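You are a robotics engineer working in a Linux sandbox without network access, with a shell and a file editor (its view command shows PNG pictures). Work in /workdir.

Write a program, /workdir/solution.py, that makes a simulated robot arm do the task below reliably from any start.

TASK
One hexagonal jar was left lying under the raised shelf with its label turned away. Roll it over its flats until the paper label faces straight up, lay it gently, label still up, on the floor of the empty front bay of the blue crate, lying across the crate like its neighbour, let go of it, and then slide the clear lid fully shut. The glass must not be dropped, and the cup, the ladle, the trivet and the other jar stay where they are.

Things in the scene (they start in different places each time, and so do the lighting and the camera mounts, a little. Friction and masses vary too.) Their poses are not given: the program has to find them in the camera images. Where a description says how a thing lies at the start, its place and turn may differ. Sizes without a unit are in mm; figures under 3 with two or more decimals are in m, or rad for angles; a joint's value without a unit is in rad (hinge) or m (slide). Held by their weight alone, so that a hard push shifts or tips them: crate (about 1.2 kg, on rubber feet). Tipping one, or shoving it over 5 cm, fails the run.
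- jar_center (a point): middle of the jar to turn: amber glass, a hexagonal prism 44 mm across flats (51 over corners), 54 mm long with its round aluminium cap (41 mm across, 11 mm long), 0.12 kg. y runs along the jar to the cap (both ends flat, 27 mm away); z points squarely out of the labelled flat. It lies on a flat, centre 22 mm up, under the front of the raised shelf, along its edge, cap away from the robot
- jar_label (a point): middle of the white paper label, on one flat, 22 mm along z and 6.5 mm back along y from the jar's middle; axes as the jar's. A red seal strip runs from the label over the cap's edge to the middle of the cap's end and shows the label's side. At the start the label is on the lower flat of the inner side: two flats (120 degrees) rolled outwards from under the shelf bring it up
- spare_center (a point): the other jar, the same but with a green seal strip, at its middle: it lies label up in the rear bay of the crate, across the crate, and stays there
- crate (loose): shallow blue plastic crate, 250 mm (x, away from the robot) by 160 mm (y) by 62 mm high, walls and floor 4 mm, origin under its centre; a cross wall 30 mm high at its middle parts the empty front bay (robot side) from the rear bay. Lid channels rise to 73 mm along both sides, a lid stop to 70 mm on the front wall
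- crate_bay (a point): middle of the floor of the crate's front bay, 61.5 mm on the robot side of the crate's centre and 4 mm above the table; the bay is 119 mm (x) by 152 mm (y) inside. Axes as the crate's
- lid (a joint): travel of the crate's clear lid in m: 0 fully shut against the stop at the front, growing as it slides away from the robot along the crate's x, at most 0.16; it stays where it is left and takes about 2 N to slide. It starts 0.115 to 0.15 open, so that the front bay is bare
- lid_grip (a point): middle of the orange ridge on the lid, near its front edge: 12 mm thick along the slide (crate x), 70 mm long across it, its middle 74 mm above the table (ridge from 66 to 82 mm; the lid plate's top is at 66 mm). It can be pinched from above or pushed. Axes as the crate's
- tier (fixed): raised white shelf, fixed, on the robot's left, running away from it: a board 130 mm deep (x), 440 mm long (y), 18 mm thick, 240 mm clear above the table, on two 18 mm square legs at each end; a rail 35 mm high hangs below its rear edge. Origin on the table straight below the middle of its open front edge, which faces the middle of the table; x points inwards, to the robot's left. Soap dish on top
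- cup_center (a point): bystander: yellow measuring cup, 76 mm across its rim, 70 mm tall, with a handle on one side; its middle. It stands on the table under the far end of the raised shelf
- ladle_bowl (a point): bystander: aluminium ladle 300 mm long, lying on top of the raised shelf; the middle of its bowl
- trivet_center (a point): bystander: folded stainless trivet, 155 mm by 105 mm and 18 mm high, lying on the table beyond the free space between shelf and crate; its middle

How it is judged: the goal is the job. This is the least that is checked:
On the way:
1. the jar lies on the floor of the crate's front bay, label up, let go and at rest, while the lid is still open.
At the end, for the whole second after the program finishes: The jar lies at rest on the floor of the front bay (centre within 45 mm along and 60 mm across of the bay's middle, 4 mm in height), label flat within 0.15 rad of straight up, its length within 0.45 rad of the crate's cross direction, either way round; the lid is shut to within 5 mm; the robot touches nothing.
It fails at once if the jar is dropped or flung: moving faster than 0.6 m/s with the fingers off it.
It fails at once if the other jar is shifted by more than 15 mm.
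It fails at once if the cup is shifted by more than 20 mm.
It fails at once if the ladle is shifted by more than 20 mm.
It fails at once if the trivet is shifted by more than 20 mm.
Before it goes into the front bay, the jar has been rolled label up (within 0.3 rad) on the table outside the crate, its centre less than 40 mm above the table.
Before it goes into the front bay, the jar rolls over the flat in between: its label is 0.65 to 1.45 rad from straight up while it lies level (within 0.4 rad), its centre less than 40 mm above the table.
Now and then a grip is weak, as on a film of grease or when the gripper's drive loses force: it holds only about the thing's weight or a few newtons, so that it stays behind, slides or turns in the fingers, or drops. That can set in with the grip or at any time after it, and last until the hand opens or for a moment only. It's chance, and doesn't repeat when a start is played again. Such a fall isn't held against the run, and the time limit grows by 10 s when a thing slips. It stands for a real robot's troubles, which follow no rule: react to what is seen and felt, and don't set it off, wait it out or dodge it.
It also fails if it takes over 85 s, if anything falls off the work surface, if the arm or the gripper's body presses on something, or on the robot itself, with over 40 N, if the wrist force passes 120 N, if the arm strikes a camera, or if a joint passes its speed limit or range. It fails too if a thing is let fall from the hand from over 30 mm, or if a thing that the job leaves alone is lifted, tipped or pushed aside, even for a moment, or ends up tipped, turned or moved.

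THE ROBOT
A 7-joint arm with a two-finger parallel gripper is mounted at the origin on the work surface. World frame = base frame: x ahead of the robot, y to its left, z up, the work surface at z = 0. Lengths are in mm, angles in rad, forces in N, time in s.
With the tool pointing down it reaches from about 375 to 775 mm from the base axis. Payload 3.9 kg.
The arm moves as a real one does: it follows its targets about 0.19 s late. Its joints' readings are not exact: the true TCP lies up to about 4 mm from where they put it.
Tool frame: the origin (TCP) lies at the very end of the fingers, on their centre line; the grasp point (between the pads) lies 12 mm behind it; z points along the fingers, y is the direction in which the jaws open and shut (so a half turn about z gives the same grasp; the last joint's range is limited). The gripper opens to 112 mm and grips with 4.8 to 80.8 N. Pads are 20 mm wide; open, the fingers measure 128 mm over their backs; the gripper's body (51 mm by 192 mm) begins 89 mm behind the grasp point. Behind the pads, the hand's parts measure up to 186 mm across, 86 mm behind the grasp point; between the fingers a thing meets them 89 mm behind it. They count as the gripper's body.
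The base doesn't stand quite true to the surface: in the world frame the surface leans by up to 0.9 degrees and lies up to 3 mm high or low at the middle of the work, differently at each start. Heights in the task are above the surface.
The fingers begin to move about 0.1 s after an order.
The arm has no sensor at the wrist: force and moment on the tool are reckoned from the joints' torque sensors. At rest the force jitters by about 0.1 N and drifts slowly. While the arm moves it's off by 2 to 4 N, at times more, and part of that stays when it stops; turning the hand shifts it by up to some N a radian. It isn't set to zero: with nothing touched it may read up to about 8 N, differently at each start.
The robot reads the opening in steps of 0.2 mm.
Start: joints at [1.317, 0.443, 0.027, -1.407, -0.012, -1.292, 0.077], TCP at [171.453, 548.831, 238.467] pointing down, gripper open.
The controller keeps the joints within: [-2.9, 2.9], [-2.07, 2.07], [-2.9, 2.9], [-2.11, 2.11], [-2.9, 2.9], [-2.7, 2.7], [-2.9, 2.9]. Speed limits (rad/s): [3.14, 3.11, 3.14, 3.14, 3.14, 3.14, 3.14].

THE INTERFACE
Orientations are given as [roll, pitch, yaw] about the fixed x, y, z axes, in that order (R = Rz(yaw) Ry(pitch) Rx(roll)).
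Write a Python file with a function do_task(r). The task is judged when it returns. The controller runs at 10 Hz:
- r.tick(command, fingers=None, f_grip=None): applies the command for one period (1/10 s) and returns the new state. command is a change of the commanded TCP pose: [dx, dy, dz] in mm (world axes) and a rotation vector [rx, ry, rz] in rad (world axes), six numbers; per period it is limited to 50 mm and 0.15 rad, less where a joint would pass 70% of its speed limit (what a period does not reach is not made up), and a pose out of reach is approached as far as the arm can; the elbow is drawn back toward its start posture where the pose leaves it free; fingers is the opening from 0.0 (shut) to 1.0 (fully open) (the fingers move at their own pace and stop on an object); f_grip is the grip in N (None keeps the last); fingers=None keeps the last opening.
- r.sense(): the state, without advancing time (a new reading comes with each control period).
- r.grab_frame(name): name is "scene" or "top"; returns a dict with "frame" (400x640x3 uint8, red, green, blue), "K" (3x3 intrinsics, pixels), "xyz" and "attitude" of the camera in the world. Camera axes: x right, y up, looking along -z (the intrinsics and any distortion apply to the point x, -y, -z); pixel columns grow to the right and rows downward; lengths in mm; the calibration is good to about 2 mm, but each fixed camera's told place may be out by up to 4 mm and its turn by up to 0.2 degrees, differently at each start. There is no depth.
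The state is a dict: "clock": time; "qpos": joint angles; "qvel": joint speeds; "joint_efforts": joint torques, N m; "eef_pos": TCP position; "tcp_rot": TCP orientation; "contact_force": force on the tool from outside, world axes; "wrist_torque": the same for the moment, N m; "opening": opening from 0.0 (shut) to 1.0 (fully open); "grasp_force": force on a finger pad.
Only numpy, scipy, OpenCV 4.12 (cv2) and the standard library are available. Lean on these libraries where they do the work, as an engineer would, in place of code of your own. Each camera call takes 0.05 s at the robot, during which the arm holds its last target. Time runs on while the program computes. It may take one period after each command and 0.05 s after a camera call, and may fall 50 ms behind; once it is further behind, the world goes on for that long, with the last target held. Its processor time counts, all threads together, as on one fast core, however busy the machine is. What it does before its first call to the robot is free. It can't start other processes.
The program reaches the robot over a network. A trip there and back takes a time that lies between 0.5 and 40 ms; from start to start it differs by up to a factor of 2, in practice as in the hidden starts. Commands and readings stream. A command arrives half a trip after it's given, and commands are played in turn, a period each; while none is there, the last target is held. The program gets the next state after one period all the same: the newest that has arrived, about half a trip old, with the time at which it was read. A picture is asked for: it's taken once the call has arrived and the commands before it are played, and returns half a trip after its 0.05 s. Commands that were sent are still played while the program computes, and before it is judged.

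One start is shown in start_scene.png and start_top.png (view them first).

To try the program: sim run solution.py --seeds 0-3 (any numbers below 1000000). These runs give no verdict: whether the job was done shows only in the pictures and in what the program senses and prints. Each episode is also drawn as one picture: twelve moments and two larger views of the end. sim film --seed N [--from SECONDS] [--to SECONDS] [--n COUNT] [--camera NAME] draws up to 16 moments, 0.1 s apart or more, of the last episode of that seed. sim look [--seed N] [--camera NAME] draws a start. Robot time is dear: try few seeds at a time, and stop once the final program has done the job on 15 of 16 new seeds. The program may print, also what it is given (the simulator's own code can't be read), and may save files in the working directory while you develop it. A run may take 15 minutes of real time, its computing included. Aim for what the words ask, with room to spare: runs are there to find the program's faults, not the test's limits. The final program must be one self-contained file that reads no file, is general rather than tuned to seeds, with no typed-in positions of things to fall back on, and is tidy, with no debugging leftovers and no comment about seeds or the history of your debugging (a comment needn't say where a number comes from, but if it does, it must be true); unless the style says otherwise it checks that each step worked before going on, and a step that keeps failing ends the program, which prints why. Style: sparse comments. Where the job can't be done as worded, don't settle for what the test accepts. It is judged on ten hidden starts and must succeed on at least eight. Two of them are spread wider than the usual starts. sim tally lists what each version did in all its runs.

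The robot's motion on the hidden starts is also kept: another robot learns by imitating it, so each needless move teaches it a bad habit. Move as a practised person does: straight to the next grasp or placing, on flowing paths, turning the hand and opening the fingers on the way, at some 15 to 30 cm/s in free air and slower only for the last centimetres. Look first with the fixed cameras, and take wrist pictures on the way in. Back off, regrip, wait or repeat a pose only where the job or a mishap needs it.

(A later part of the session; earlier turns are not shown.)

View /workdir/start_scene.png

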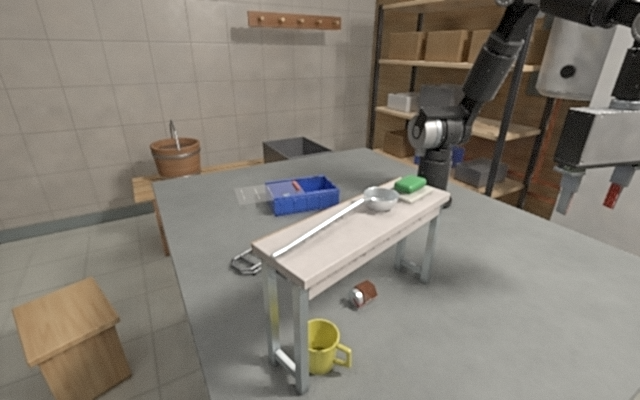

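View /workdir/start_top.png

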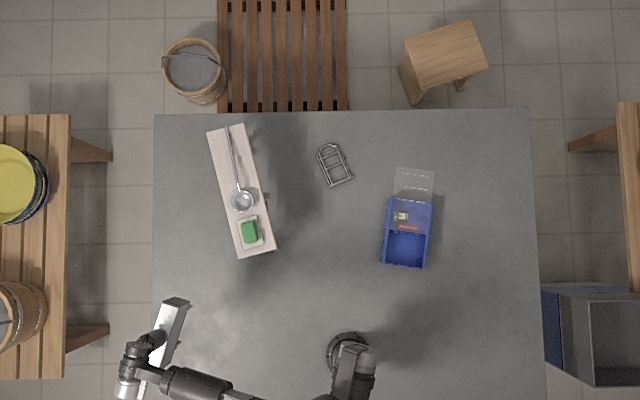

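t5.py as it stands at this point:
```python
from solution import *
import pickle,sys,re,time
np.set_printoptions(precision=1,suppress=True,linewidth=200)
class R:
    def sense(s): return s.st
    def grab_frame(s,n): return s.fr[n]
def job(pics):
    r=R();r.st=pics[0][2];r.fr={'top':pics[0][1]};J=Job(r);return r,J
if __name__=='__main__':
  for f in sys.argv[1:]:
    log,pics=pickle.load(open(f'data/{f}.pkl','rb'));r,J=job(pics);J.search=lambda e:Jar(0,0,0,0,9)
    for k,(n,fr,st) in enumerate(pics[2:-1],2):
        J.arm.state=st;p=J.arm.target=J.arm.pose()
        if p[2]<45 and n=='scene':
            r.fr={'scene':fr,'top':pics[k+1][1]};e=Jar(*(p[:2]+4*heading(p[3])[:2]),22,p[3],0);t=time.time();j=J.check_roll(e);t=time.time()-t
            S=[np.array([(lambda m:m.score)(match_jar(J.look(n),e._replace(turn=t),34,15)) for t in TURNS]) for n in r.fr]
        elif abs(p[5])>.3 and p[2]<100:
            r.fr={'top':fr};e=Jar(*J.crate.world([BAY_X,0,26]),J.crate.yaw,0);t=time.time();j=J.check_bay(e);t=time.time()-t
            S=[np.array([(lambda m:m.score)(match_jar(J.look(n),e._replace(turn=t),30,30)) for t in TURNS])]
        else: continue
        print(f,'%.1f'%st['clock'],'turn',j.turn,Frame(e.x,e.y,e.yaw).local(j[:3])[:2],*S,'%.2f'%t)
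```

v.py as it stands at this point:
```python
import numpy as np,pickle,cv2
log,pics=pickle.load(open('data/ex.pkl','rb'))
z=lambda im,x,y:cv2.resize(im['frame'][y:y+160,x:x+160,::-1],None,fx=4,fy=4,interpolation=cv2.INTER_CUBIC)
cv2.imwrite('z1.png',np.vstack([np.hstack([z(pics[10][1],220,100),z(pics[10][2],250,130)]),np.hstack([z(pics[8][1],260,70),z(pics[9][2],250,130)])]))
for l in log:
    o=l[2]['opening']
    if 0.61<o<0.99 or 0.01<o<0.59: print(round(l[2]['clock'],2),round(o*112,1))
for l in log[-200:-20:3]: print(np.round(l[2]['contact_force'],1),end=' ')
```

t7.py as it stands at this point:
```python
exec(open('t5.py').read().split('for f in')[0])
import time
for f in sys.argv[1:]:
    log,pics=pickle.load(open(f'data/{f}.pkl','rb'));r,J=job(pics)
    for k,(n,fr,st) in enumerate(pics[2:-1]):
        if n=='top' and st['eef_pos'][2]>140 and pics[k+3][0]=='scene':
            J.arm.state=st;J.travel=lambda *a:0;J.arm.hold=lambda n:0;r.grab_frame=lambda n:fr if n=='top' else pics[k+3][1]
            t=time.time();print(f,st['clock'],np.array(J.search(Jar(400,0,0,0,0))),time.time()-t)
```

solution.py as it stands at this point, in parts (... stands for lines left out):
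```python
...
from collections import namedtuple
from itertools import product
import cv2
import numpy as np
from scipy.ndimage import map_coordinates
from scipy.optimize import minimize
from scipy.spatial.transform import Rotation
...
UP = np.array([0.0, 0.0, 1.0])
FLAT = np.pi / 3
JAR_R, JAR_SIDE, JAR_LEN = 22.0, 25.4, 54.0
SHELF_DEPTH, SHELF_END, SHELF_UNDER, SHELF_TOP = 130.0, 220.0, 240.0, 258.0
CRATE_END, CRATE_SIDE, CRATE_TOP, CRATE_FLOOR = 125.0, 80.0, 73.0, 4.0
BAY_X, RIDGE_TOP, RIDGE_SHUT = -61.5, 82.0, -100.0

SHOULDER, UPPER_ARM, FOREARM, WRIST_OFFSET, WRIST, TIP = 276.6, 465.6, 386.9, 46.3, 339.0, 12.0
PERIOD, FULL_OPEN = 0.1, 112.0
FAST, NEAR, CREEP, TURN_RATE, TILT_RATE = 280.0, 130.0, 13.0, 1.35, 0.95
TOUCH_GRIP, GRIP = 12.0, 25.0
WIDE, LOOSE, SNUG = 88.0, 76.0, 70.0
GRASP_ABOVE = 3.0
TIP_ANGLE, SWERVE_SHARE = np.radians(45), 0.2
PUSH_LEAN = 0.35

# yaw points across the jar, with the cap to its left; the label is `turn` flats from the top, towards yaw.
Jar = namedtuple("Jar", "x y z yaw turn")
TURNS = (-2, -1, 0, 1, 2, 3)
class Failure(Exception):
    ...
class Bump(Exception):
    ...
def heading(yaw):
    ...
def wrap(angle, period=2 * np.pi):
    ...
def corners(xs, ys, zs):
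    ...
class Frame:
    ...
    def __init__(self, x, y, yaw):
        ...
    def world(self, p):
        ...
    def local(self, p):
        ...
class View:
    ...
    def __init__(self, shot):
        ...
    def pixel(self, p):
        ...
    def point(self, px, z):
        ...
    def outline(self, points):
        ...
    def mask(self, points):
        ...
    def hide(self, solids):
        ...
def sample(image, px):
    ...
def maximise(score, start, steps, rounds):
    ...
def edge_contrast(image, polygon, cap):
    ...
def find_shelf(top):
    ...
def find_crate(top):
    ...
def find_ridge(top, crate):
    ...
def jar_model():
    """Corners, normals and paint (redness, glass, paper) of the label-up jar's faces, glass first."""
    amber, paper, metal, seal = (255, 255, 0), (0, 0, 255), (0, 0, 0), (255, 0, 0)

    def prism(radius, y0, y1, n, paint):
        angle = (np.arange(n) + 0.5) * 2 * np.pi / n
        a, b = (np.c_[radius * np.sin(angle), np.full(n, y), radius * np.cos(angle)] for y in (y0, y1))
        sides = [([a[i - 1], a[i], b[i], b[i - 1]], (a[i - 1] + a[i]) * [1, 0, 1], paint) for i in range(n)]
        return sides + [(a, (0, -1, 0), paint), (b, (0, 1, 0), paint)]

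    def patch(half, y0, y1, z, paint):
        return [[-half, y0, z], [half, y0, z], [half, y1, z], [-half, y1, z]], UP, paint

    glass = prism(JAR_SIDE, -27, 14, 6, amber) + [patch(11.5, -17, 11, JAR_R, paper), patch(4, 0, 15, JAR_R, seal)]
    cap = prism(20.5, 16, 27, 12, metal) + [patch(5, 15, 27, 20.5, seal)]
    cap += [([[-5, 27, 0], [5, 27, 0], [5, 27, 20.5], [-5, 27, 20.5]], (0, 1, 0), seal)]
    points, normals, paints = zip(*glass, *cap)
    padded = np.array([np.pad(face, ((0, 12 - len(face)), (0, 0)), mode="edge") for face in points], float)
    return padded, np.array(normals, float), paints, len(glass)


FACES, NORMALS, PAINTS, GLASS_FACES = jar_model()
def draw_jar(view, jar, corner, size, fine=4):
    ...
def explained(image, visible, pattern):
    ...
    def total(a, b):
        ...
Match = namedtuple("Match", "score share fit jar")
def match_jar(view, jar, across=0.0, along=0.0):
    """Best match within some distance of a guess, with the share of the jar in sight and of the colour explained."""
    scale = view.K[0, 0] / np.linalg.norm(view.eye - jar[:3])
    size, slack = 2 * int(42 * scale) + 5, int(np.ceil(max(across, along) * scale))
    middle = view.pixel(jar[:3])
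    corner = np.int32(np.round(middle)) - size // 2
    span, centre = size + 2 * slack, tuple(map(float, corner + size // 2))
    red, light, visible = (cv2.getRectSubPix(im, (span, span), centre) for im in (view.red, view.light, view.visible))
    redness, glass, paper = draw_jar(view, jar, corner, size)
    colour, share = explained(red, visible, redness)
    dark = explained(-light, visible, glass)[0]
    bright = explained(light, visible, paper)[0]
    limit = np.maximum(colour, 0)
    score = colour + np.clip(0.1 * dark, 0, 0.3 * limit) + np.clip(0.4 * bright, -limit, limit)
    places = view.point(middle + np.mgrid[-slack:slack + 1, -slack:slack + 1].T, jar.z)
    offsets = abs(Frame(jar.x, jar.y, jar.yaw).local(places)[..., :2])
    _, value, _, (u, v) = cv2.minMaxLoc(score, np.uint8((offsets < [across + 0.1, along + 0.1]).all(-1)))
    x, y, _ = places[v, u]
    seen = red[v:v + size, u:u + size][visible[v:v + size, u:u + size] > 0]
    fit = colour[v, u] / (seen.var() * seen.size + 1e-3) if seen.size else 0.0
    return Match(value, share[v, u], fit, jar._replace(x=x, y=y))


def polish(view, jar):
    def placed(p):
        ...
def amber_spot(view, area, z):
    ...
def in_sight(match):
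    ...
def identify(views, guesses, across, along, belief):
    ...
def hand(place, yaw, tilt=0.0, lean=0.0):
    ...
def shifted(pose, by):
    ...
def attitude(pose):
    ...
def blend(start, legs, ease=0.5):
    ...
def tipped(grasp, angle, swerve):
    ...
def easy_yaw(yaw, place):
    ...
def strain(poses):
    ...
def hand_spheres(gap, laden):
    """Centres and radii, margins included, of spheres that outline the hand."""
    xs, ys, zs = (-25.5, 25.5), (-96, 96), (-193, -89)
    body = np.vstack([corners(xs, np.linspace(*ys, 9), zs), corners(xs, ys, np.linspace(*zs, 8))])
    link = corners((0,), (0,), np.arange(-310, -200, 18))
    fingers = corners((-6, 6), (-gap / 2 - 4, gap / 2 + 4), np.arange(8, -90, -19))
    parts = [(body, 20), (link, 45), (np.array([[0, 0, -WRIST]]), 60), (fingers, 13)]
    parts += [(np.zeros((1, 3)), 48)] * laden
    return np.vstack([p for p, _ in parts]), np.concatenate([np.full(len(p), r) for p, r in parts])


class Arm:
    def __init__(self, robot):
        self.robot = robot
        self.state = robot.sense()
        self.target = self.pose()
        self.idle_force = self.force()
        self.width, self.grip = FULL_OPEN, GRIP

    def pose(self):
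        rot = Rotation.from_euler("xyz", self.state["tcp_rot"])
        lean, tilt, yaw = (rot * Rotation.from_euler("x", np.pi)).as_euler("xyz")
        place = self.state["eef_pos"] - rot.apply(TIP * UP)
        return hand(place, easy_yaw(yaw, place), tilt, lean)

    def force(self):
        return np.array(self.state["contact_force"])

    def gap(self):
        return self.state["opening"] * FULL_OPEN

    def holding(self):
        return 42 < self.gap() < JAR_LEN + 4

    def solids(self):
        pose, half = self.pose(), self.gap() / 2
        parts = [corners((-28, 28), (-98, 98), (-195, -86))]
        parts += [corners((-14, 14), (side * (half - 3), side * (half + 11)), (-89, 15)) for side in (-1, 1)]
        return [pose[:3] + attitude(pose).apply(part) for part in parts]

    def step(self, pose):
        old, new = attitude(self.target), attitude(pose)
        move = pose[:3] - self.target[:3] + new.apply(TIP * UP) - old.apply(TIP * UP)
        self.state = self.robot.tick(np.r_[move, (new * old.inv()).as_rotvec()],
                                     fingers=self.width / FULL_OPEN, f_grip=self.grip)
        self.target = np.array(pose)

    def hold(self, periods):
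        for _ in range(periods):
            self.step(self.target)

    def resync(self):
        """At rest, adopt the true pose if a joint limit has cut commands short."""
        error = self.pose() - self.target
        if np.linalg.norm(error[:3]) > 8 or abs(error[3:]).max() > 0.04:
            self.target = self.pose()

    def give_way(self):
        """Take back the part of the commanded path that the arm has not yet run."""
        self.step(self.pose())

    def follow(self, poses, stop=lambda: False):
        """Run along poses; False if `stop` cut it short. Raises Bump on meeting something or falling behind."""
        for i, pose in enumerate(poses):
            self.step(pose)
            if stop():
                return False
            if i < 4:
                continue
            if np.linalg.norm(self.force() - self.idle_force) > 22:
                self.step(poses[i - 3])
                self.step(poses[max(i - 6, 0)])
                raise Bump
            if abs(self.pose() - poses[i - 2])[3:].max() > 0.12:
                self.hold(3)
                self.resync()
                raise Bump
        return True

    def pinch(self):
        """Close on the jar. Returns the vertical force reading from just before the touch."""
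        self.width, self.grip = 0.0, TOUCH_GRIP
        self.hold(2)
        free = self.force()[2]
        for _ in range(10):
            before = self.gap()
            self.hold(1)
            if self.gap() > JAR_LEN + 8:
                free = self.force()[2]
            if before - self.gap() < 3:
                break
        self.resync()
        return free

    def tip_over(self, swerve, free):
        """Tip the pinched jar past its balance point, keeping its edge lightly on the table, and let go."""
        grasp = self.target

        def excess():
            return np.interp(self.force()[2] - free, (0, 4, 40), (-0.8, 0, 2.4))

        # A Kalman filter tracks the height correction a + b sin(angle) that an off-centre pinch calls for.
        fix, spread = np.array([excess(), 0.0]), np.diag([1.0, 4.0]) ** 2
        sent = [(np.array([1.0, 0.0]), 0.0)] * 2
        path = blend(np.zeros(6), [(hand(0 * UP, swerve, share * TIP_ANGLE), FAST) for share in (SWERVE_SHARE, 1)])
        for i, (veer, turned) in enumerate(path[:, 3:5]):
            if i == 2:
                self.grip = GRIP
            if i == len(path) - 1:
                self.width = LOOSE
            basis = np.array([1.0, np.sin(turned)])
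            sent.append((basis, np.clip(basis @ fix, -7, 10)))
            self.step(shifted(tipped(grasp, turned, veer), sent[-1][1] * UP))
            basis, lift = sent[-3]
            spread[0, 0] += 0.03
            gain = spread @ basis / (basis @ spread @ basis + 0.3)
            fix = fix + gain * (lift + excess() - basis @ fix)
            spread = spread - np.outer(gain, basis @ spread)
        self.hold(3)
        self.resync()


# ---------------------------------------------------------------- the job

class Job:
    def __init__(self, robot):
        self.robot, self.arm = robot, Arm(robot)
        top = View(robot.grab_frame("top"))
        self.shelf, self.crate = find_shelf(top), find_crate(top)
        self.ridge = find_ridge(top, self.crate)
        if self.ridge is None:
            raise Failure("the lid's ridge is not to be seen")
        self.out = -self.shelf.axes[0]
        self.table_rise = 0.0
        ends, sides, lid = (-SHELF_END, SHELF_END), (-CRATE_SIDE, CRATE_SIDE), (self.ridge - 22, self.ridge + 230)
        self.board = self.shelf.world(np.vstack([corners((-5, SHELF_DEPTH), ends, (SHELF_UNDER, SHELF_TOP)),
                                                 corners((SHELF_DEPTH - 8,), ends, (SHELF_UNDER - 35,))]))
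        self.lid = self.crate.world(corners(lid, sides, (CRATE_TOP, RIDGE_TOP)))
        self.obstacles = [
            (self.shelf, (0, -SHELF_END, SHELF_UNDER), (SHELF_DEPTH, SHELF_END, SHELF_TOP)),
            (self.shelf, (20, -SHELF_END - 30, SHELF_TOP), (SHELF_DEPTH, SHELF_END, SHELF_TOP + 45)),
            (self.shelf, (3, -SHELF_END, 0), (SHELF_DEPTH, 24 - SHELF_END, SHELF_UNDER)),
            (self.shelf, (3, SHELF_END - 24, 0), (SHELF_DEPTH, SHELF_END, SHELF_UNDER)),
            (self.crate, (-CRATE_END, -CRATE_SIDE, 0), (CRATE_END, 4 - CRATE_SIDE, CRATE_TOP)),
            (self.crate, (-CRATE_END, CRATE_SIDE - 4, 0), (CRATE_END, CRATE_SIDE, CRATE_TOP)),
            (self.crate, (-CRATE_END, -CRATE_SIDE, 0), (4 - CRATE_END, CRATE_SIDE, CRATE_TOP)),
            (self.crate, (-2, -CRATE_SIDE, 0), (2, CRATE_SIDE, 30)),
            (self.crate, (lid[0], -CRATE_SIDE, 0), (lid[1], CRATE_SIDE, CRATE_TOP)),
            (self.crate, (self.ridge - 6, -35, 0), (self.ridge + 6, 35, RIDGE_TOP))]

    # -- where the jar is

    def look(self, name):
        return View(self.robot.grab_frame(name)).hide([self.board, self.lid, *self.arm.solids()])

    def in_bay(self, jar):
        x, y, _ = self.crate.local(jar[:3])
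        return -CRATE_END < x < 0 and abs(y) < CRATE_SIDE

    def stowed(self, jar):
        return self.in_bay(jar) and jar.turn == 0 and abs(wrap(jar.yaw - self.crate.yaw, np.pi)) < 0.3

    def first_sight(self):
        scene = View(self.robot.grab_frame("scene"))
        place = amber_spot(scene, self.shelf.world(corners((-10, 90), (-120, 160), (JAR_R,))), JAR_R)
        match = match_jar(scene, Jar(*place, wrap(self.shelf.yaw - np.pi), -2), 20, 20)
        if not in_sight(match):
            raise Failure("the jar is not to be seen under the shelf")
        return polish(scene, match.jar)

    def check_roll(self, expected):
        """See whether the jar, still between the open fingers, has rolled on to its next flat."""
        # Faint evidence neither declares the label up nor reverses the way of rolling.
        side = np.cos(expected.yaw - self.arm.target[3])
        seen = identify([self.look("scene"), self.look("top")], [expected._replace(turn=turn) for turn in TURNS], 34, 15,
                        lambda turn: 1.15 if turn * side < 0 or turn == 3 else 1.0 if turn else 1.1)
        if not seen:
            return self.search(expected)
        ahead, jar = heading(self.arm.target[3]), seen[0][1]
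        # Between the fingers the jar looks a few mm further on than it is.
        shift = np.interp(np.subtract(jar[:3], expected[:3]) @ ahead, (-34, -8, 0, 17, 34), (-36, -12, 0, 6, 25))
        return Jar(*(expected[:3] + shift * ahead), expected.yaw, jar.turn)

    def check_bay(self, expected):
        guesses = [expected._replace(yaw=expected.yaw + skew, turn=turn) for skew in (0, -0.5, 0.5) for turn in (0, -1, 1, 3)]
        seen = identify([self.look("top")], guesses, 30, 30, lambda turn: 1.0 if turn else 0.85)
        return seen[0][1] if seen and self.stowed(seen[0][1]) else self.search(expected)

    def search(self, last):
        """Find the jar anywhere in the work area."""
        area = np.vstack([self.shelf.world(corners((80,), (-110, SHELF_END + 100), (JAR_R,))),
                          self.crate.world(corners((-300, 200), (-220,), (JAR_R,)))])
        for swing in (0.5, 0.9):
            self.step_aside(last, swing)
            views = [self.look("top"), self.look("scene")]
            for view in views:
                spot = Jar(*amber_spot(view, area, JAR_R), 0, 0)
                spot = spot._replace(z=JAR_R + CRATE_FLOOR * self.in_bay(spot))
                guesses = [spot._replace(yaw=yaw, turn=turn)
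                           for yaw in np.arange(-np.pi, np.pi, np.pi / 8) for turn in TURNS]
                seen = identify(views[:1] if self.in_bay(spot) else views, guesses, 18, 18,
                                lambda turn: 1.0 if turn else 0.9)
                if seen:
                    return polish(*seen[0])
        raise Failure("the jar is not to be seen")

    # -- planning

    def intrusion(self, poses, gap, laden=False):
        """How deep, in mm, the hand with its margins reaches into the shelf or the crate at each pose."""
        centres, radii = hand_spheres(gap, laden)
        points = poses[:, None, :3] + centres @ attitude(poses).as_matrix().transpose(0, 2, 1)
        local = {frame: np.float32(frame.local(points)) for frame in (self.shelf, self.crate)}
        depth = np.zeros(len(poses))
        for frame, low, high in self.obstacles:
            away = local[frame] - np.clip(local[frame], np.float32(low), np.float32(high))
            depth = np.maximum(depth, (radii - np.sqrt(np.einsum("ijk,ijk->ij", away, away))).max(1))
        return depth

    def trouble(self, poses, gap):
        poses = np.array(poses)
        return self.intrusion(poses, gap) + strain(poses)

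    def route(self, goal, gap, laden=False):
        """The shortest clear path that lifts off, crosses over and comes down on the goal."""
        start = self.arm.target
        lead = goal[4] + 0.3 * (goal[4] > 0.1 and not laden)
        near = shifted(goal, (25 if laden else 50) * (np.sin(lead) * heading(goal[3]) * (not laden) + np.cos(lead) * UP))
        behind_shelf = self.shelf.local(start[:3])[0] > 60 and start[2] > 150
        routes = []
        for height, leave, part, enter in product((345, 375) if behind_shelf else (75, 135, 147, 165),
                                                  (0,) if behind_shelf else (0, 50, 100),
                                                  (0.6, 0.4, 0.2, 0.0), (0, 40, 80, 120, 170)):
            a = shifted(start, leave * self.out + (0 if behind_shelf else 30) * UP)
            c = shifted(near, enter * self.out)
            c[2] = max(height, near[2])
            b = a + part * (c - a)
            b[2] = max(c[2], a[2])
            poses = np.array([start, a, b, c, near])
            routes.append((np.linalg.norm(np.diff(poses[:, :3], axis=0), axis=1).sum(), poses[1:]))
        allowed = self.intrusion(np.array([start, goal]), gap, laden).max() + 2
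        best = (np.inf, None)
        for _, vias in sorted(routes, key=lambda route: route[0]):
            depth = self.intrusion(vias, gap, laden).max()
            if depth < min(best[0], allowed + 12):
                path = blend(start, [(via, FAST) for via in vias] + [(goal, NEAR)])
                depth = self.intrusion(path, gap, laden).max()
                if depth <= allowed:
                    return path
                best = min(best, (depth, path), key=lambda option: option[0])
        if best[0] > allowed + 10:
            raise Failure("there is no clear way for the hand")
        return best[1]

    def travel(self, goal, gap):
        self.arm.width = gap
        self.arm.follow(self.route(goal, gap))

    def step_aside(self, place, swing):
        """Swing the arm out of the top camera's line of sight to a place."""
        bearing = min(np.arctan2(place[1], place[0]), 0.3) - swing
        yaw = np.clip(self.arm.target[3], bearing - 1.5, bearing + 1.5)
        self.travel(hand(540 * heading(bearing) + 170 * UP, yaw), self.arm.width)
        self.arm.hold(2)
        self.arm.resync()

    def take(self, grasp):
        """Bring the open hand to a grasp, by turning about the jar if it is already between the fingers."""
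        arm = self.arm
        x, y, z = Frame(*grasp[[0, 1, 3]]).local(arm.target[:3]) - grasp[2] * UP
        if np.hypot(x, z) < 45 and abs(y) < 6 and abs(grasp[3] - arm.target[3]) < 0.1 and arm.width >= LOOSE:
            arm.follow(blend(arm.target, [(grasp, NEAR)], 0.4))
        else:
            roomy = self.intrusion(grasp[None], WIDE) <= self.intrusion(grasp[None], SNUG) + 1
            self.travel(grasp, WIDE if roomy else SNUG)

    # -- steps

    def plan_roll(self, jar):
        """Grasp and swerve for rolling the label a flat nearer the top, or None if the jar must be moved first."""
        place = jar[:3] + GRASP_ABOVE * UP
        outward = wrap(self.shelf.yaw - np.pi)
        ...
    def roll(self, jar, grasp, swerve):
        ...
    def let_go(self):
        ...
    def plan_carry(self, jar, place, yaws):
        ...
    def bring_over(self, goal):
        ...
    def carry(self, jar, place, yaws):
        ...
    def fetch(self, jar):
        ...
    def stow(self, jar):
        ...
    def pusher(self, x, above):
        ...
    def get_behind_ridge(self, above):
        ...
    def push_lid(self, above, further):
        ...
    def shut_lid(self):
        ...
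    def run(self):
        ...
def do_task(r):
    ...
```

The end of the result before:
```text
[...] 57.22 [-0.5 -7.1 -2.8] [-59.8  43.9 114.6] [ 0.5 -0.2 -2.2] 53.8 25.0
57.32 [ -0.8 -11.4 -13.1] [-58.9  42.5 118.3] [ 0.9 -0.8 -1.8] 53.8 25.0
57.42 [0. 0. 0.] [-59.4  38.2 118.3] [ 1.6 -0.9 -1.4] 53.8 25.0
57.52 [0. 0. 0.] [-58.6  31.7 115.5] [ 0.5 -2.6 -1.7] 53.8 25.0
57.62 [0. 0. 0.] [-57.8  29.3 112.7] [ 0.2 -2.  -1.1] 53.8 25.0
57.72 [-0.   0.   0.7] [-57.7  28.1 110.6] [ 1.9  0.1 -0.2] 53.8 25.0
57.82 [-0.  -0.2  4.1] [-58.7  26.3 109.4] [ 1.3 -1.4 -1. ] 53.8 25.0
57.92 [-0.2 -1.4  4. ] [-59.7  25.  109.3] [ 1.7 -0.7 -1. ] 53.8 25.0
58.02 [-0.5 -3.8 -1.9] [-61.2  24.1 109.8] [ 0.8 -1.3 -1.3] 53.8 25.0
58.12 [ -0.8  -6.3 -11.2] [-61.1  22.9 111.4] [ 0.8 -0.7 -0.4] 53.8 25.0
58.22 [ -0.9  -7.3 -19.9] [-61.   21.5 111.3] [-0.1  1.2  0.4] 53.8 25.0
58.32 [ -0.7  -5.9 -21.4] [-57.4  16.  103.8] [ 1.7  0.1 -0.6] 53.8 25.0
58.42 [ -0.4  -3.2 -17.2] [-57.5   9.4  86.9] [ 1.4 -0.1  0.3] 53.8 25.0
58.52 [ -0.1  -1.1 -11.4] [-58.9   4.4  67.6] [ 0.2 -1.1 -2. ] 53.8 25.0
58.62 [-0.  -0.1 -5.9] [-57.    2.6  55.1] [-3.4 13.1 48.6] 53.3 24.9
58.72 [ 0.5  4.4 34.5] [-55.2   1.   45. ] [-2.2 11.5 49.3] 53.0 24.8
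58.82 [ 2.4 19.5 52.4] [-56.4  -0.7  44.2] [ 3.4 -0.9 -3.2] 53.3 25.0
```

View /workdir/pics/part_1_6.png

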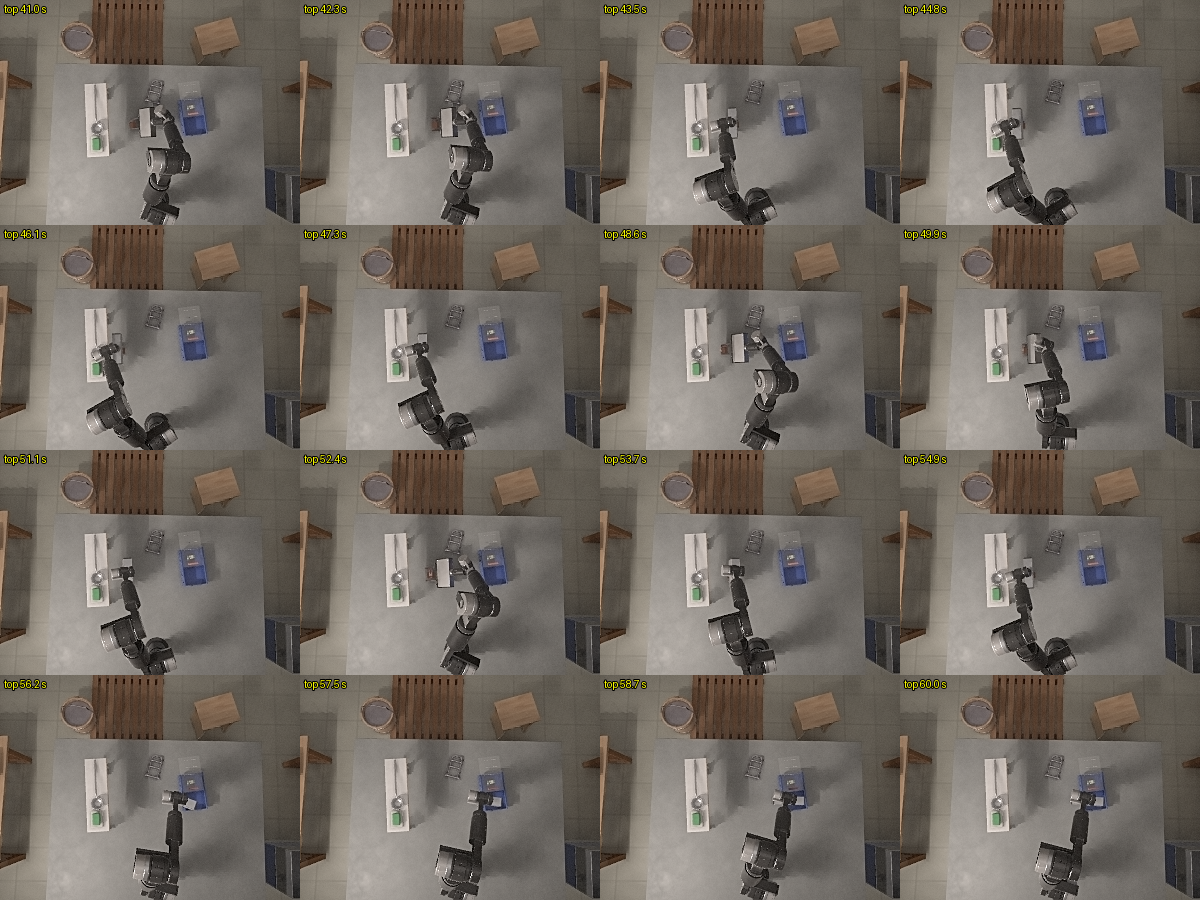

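```bash
cd /workdir; python3 - <<'E'
exec(open('ed.py').read())
rep("    def step(self, pose):","    def hold(",'''    def step(self, pose):
        """Command a pose, or as much of the way there as one period allows."""
        way = pose - self.target
        pose = self.target + way / max(1, np.linalg.norm(way[:3]) / 45, np.linalg.norm(way[3:]) / 0.145)
        old, new = attitude(self.target), attitude(pose)
        move = pose[:3] - self.target[:3] + new.apply(TIP * UP) - old.apply(TIP * UP)
        self.state = self.robot.tick(np.r_[move, (new * old.inv()).as_rotvec()],
                                     fingers=self.width / FULL_OPEN, f_grip=self.grip)
        self.target = pose

''')
rep("            if i < 4:\n                continue","        return True",'''            if i < 4:
                continue
            bumped = np.linalg.norm(self.force() - self.idle_force) > 22
            if bumped or abs(self.pose() - poses[i - 2])[3:].max() > 0.12:
                for _ in range(6):
                    self.step(poses[i - 4] if bumped else pose)
                self.resync()
                raise Bump
''')
sub("Raises Bump on meeting something or falling behind.","Stops with Bump on meeting something or falling behind.")
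rep("    def route(","    def travel(",'''    def route(self, goal, gap, laden=False):
        """The shortest clear path that lifts off, crosses over and comes down on the goal."""
        def above(pose, distance):
            slant = 0.0 if laden else np.clip(pose[4] + 0.3 * (pose[4] > 0.1), -0.5, 0.7)
            return shifted(pose, distance * (np.sin(slant) * heading(pose[3]) + np.cos(slant) * UP))

        start = self.arm.target
        behind_shelf = self.shelf.local(start[:3])[0] > 60 and start[2] > 150
        lift_off = (above(start, 8), 60) if laden else (above(start, np.clip(125 - start[2], 0, 80)), FAST)
        near = above(goal, 25 if laden else 50)
        routes = []
        for height, leave, part, enter in product((345, 375) if behind_shelf else (75, 135, 147, 165),
                                                  (0,) if behind_shelf else (0, 50, 100),
                                                  (0.6, 0.4, 0.2, 0.0), (0, 40, 80, 120, 170)):
            a = shifted(lift_off[0], leave * self.out + 22 * laden * UP)
            c = shifted(near, enter * self.out)
            c[2] = max(height, near[2])
            b = a + part * (c - a)
            b[2] = max(c[2], a[2])
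            poses = np.array([lift_off[0], a, b, c, near])
            routes.append((np.linalg.norm(np.diff(poses[:, :3], axis=0), axis=1).sum(), poses[1:]))
        allowed = self.intrusion(np.array([start, goal]), gap, laden).max() + 2
        best = (np.inf, None)
        for _, vias in sorted(routes, key=lambda route: route[0]):
            if self.intrusion(vias, gap, laden).max() < min(best[0], allowed + 12):
                path = blend(start, [lift_off] + [(via, FAST) for via in vias] + [(goal, NEAR)])
                depth = self.intrusion(path, gap, laden).max()
                if depth <= allowed:
                    return path
                best = min(best, (depth, path), key=lambda option: option[0])
        if best[0] > allowed + 10:
            raise Failure("there is no clear way for the hand")
        return best[1]

''')
sub("WIDE, LOOSE, SNUG = 88.0","WIDE, LOOSE, SNUG = 96.0")
rep("            roomy =","    # -- steps","""            self.travel(grasp, min((WIDE, 84.0, SNUG), key=lambda gap: round(self.intrusion(grasp[None], gap)[0] / 3)))

""")
sub("(0, 0, 255), (0, 0, 0), (255, 0, 0)","(0, 0, 255), (0, 0, 90), (255, 0, 0)")
sub("(redness, glass, paper) of","(redness, darkness, brightness) of")
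sub("redness, glass, paper = draw_jar","redness, darkness, brightness = draw_jar"); sub("visible, glass)","visible, darkness)"); sub("visible, paper)","visible, brightness)")
save()
E
cat > t7.py <<'E'
from t5 import *
np.set_printoptions(precision=2)
for f in sys.argv[1:]:
    log,pics=pickle.load(open(f'data/{f}.pkl','rb'));r,J=job(pics)
    for k,(n,fr,st) in enumerate(pics[2:-1]):
        if n=='top' and st['eef_pos'][2]>140 and pics[k+3][0]=='scene':
            J.arm.state=st;J.step_aside=lambda *a:0;r.fr={'top':fr,'scene':pics[k+3][1]}
            try: print(f,round(st['clock'],1),np.array(J.search(Jar(400,0,0,0,0))))
            except Failure as e: print(f,round(st['clock'],1),e)
E
python3 t7.py c_7 c_13 fb_3 fb_6 fb_14 fa_2 fa_4; python3 t5.py a_1 b_13 b_8 b_10 c_7 c_11 c_12 d_13 d_7 d_5 d_9 d_15 fa_4 fa_2 fb_6| grep -v ' 1[6-9]\.[0-9] turn 0'
```

```text
c_7 9.3 [370.17 175.91  22.    -1.42  -1.  ]
c_13 10.9 [478.84 286.05  22.    -1.72  -1.  ]
fb_3 23.3 [ 474.81 -102.55   22.     -2.33   -2.  ]
fb_3 32.6 [ 477.48 -130.38   22.     -1.88   -2.  ]
fb_3 38.7 the jar is not to be seen
fb_3 48.5 [ 259.6 -298.    22.     2.8   -1. ]
fb_6 21.3 [526.27 -81.61  22.     1.95  -2.  ]
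fb_14 22.0 [ 568.18 -212.27   26.     -3.16   -1.  ]
fb_14 26.7 [ 563.1  -214.01   26.     -0.23    1.  ]
fb_14 32.6 [ 563.3  -210.42   26.     -0.23    1.  ]
fb_14 38.7 [ 562.89 -261.9    22.     -0.03   -1.  ]
fa_2 22.7 [546.13 272.95  22.    -1.53   0.  ]
fa_4 15.8 [650.56 191.23  22.    -1.62   0.  ]
fa_4 28.0 [ 472.37 -272.71   26.     -0.25    0.  ]
a_1 6.9 turn -1 [0.3 0. ] [ 5.8 12.5  5.   6.   6.   6. ] [5.9 5.5 2.7 3.9 5.9 5.9] 0.07
a_1 10.7 turn 0 [2.6 0. ] [2.8 1.6 3.7 3.7 3.7 3.7] [2.5 2.9 8.6 0.9 2.5 2.5] 0.07
b_13 6.7 turn -1 [ 0.4 -0. ] [ 8.6 22.5  4.8  6.3  6.3  6.3] [3.2 3.6 1.5 2.1 3.2 3.2] 0.06
b_13 10.2 turn 0 [2.5 0. ] [5.1 3.9 9.1 5.4 5.4 5.4] [1.6 1.6 2.  0.6 1.6 1.6] 0.06
b_8 6.5 turn -1 [0.5 0. ] [2.5 7.  1.8 2.6 2.6 2.6] [3.6 3.6 3.2 3.5 3.6 3.6] 0.06
b_8 10.1 turn 0 [2.7 0. ] [1.9 1.4 4.4 2.2 2.2 2.2] [2.5 1.4 4.1 1.2 2.5 2.5] 0.06
b_10 6.8 turn -1 [ 1.5 -0. ] [2.5 4.6 1.2 2.  2.  2.1] [1.4 1.4 1.  1.4 1.4 1.4] 0.06
b_10 10.4 turn 0 [ 5.9 -0. ] [2.1 2.  4.1 3.4 3.2 3.2] [1.4 0.8 1.8 0.6 1.4 1.4] 0.06
c_7 6.4 turn -1 [-0.3  0. ] [2.6 4.  2.8 2.7 2.7 2.7] [3.4 3.4 2.8 3.4 3.4 3.4] 0.06
c_11 7.0 turn -1 [ 2.1 -0. ] [5.8 9.8 2.7 5.9 5.7 5.7] [5.7 9.8 3.4 4.5 5.7 5.7] 0.06
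c_11 10.5 turn 0 [ 3.9 -0. ] [2.4 2.  2.6 2.4 2.4 2.4] [4.  4.1 7.9 1.7 4.  4. ] 0.07
c_12 6.8 turn -1 [ 2. -0.] [ 5.9 16.7  3.   5.2  5.2  5.2] [4.6 4.6 3.3 3.9 4.6 4.6] 0.06
c_12 10.4 turn 0 [4.8 0. ] [ 6.9  3.2 12.6  7.9  7.9  7.9] [2.5 2.1 5.5 1.1 2.5 2.5] 0.06
d_13 7.3 turn -1 [ 1.1 -0. ] [ 7.3 16.1  6.6  6.9  6.8  6.8] [2.  2.3 1.  1.2 2.  2. ] 0.06
d_13 10.8 turn 0 [ 3.4 -0. ] [ 7.2  6.9 12.5  6.9  6.8  6.8] [1.8 1.8 2.1 0.4 1.8 1.8] 0.06
d_7 6.7 turn -1 [-0. -0.] [1.6 3.  1.4 1.7 1.7 1.6] [2.3 2.3 2.  2.5 2.3 2.3] 0.06
d_7 10.4 turn 0 [ 1.4 -0. ] [2.4 2.9 2.4 2.4 2.3 2.2] [1.9 2.1 4.3 0.9 1.9 1.9] 0.06
d_5 7.6 turn -1 [4.6 0. ] [ 7.  17.2  3.7  5.2  5.2  5.2] [4.2 6.3 2.7 2.9 4.2 4.2] 0.06
d_5 11.2 turn 0 [ 5.7 -0. ] [4.  2.4 8.8 4.9 4.9 4.9] [2.  2.1 4.9 0.5 2.  2. ] 0.06
d_9 7.3 turn -1 [1.5 0. ] [ 5.2 14.   2.6  3.5  3.5  3.5] [3.9 3.9 3.  3.9 3.9 3.9] 0.06
d_9 10.8 turn 0 [ 3.4 -0. ] [ 4.5  2.1 10.6  4.9  4.7  4.7] [1.7 1.8 4.3 0.8 1.7 1.7] 0.06
d_15 7.2 turn -1 [ 0.5 -0. ] [ 6.6 18.6  3.1  6.2  6.2  6.2] [1.  1.  0.6 0.8 1.  1. ] 0.06
d_15 10.7 turn 0 [1. 0.] [5.1 2.9 8.  4.9 4.9 4.9] [0.4 0.6 1.1 0.1 0.4 0.4] 0.06
fa_4 6.7 turn -1 [ 2. -0.] [ 5.  11.2  2.3  3.5  3.5  3.5] [7.1 7.1 3.5 4.6 7.1 7.1] 0.07
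fa_4 10.2 turn 0 [ 5.5 -0. ] [2.4 2.3 6.5 3.2 2.8 2.7] [2.4 2.2 4.7 1.4 2.4 2.4] 0.06
fa_4 25.4 turn 0 [-15.9   2.2] [13.5 14.3 28.7 12.5 13.7 13.6] 0.05
fa_2 6.6 turn -2 [-26.3   0. ] [14.3  3.6 10.3 13.5 13.3 13.5] [1.3 1.3 1.3 1.6 1.3 1.3] 0.07
fa_2 10.0 turn -1 [ 1.9 -0. ] [ 5.2 15.9  5.6  5.6  5.6  5.6] [9.  9.2 3.6 5.5 9.  9. ] 0.07
fa_2 13.6 turn -1 [-25.9   0. ] [ 4.8 14.1  3.3  3.9  3.8  3.8] [8.1 8.5 3.1 5.8 8.1 8.1] 0.08
fa_2 33.4 turn 0 [-3.8  0.5] [12.6 10.5 24.7 11.  12.7 12.7] 0.05
fb_6 6.6 turn -1 [-1.2 -0. ] [2.6 5.  2.6 2.5 2.6 2.5] [2.3 2.3 0.8 1.4 2.3 2.3] 0.06
fb_6 10.2 turn 0 [2.9 0. ] [2.9 3.3 5.5 2.7 2.7 2.7] [1.6 1.4 3.4 0.6 1.6 1.6] 0.06
fb_6 31.2 turn -1 [1.4 0. ] [0. 0. 0. 0. 0. 0.] [1.7 2.  0.6 1.  1.7 1.7] 0.06
fb_6 34.6 turn -1 [4.1 0. ] [0. 0. 0. 0. 0. 0.] [1.7 1.8 1.  1.2 1.7 1.7] 0.06
fb_6 38.1 turn -2 [-15.2  -0. ] [0. 0. 0. 0. 0. 0.] [2.7 2.3 1.9 2.1 2.7 2.7] 0.06
fb_6 41.5 turn -2 [2.7 0. ] [0. 0. 0. 0. 0. 0.] [2.9 2.8 1.4 2.  2.9 2.9] 0.06
fb_6 48.9 turn -1 [ 4.1 -0. ] [0. 0. 0. 0. 0. 0.] [1.7 2.1 0.6 0.8 1.7 1.7] 0.06
fb_6 52.4 turn 0 [13.2  0. ] [0. 0. 0. 0. 0. 0.] [1.1 1.1 2.1 0.5 1.1 1.1] 0.06
```

```bash
cd /workdir; sed -i 's/(0, 0, 255), (0, 0, 90), (255, 0, 0)/(0, 0, 255), (0, 0, 0), (255, 0, 0)/' solution.py; cp solution.py keep.py
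for w in "0.1 0.3" "0.3 0.6" "0.6 1.5"; do set -- $w; sed "s/np.clip(0.1 \* dark, 0, 0.3 \* limit)/np.clip($1 * dark, 0, $2 * limit)/" keep.py > solution.py; echo $w; python3 t7.py fb_3 fb_6 fb_14 fa_2 fa_4; done; cp keep.py solution.py
cat > v.py <<'E'
from solution import *
import pickle
T=[]
for f,t,p in (('fb_3',23.3,(474,-102)),('fb_3',32.6,(477,-130)),('fb_3',48.5,(260,-298)),('fb_6',21.3,(533,-82))):
    log,pics=pickle.load(open(f'data/{f}.pkl','rb'))
    fr=[fr for n,fr,s in pics if n=='top' and abs(s['clock']-t)<.1][0];x,y=np.int32(View(fr).pixel([*p,22]))
    T.append(cv2.resize(fr['frame'][y-14:y+15,x-14:x+15,::-1],None,fx=12,fy=12,interpolation=cv2.INTER_NEAREST))
cv2.imwrite('z1.png',cv2.convertScaleAbs(np.hstack(T),alpha=1.5))
E
python3 v.py
```

View /workdir/z1.png

```text
0.1 0.3
fb_3 23.3 [ 472.85 -102.41   22.     -2.41   -2.  ]
fb_3 32.6 [ 474.2  -128.65   22.     -2.29   -2.  ]
fb_3 38.7 the jar is not to be seen
fb_3 48.5 [ 260.01 -297.05   22.      2.79   -1.  ]
fb_6 21.3 [537.62 -83.75  22.    -2.68   2.  ]
fb_14 22.0 [ 568.19 -212.21   26.     -3.15   -1.  ]
fb_14 26.7 [ 563.44 -214.04   26.     -0.23    1.  ]
fb_14 32.6 [ 563.62 -210.33   26.     -0.2     1.  ]
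fb_14 38.7 [ 563.76 -261.89   22.     -0.     -1.  ]
fa_2 22.7 [541.11 270.78  22.    -1.4    0.  ]
fa_4 15.8 [652.1  191.34  22.    -1.53   0.  ]
fa_4 28.0 [ 472.53 -271.58   26.     -0.29    0.  ]
0.3 0.6
fb_3 23.3 [ 472.85 -102.41   22.     -2.41   -2.  ]
fb_3 32.6 [ 474.19 -128.67   22.     -2.29   -2.  ]
fb_3 38.7 the jar is not to be seen
fb_3 48.5 [ 259.64 -296.89   22.      2.78   -1.  ]
fb_6 21.3 [537.62 -83.75  22.    -2.68   2.  ]
fb_14 22.0 [ 568.19 -212.21   26.     -3.15   -1.  ]
fb_14 26.7 [ 563.1  -214.65   26.     -0.22    1.  ]
fb_14 32.6 [ 563.11 -210.79   26.     -0.22    1.  ]
fb_14 38.7 [ 556.24 -265.7    22.      1.57    2.  ]
fa_2 22.7 [540.99 270.42  22.    -1.4    0.  ]
fa_4 15.8 [652.25 191.22  22.    -1.55   0.  ]
fa_4 28.0 [ 472.4  -272.15   26.     -0.26    0.  ]
0.6 1.5
fb_3 23.3 [463.31 -94.12  22.     0.77  -1.  ]
fb_3 32.6 [ 483.73 -118.64   22.     -1.93   -1.  ]
fb_3 38.7 the jar is not to be seen
fb_3 48.5 [ 258.51 -296.45   22.      2.75   -1.  ]
fb_6 21.3 [534.27 -70.48  22.     0.41   1.  ]
fb_14 22.0 [ 568.19 -212.21   26.     -3.15   -1.  ]
fb_14 26.7 [ 561.45 -215.13   26.     -0.2     1.  ]
fb_14 32.6 [ 562.75 -210.84   26.     -0.25    1.  ]
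fb_14 38.7 [ 556.24 -265.7    22.      1.57    2.  ]
fa_2 22.7 [540.99 270.42  22.    -1.4    0.  ]
fa_4 15.8 [652.66 191.01  22.    -1.53   0.  ]
fa_4 28.0 [ 472.42 -272.23   26.     -0.25    0.  ]
```

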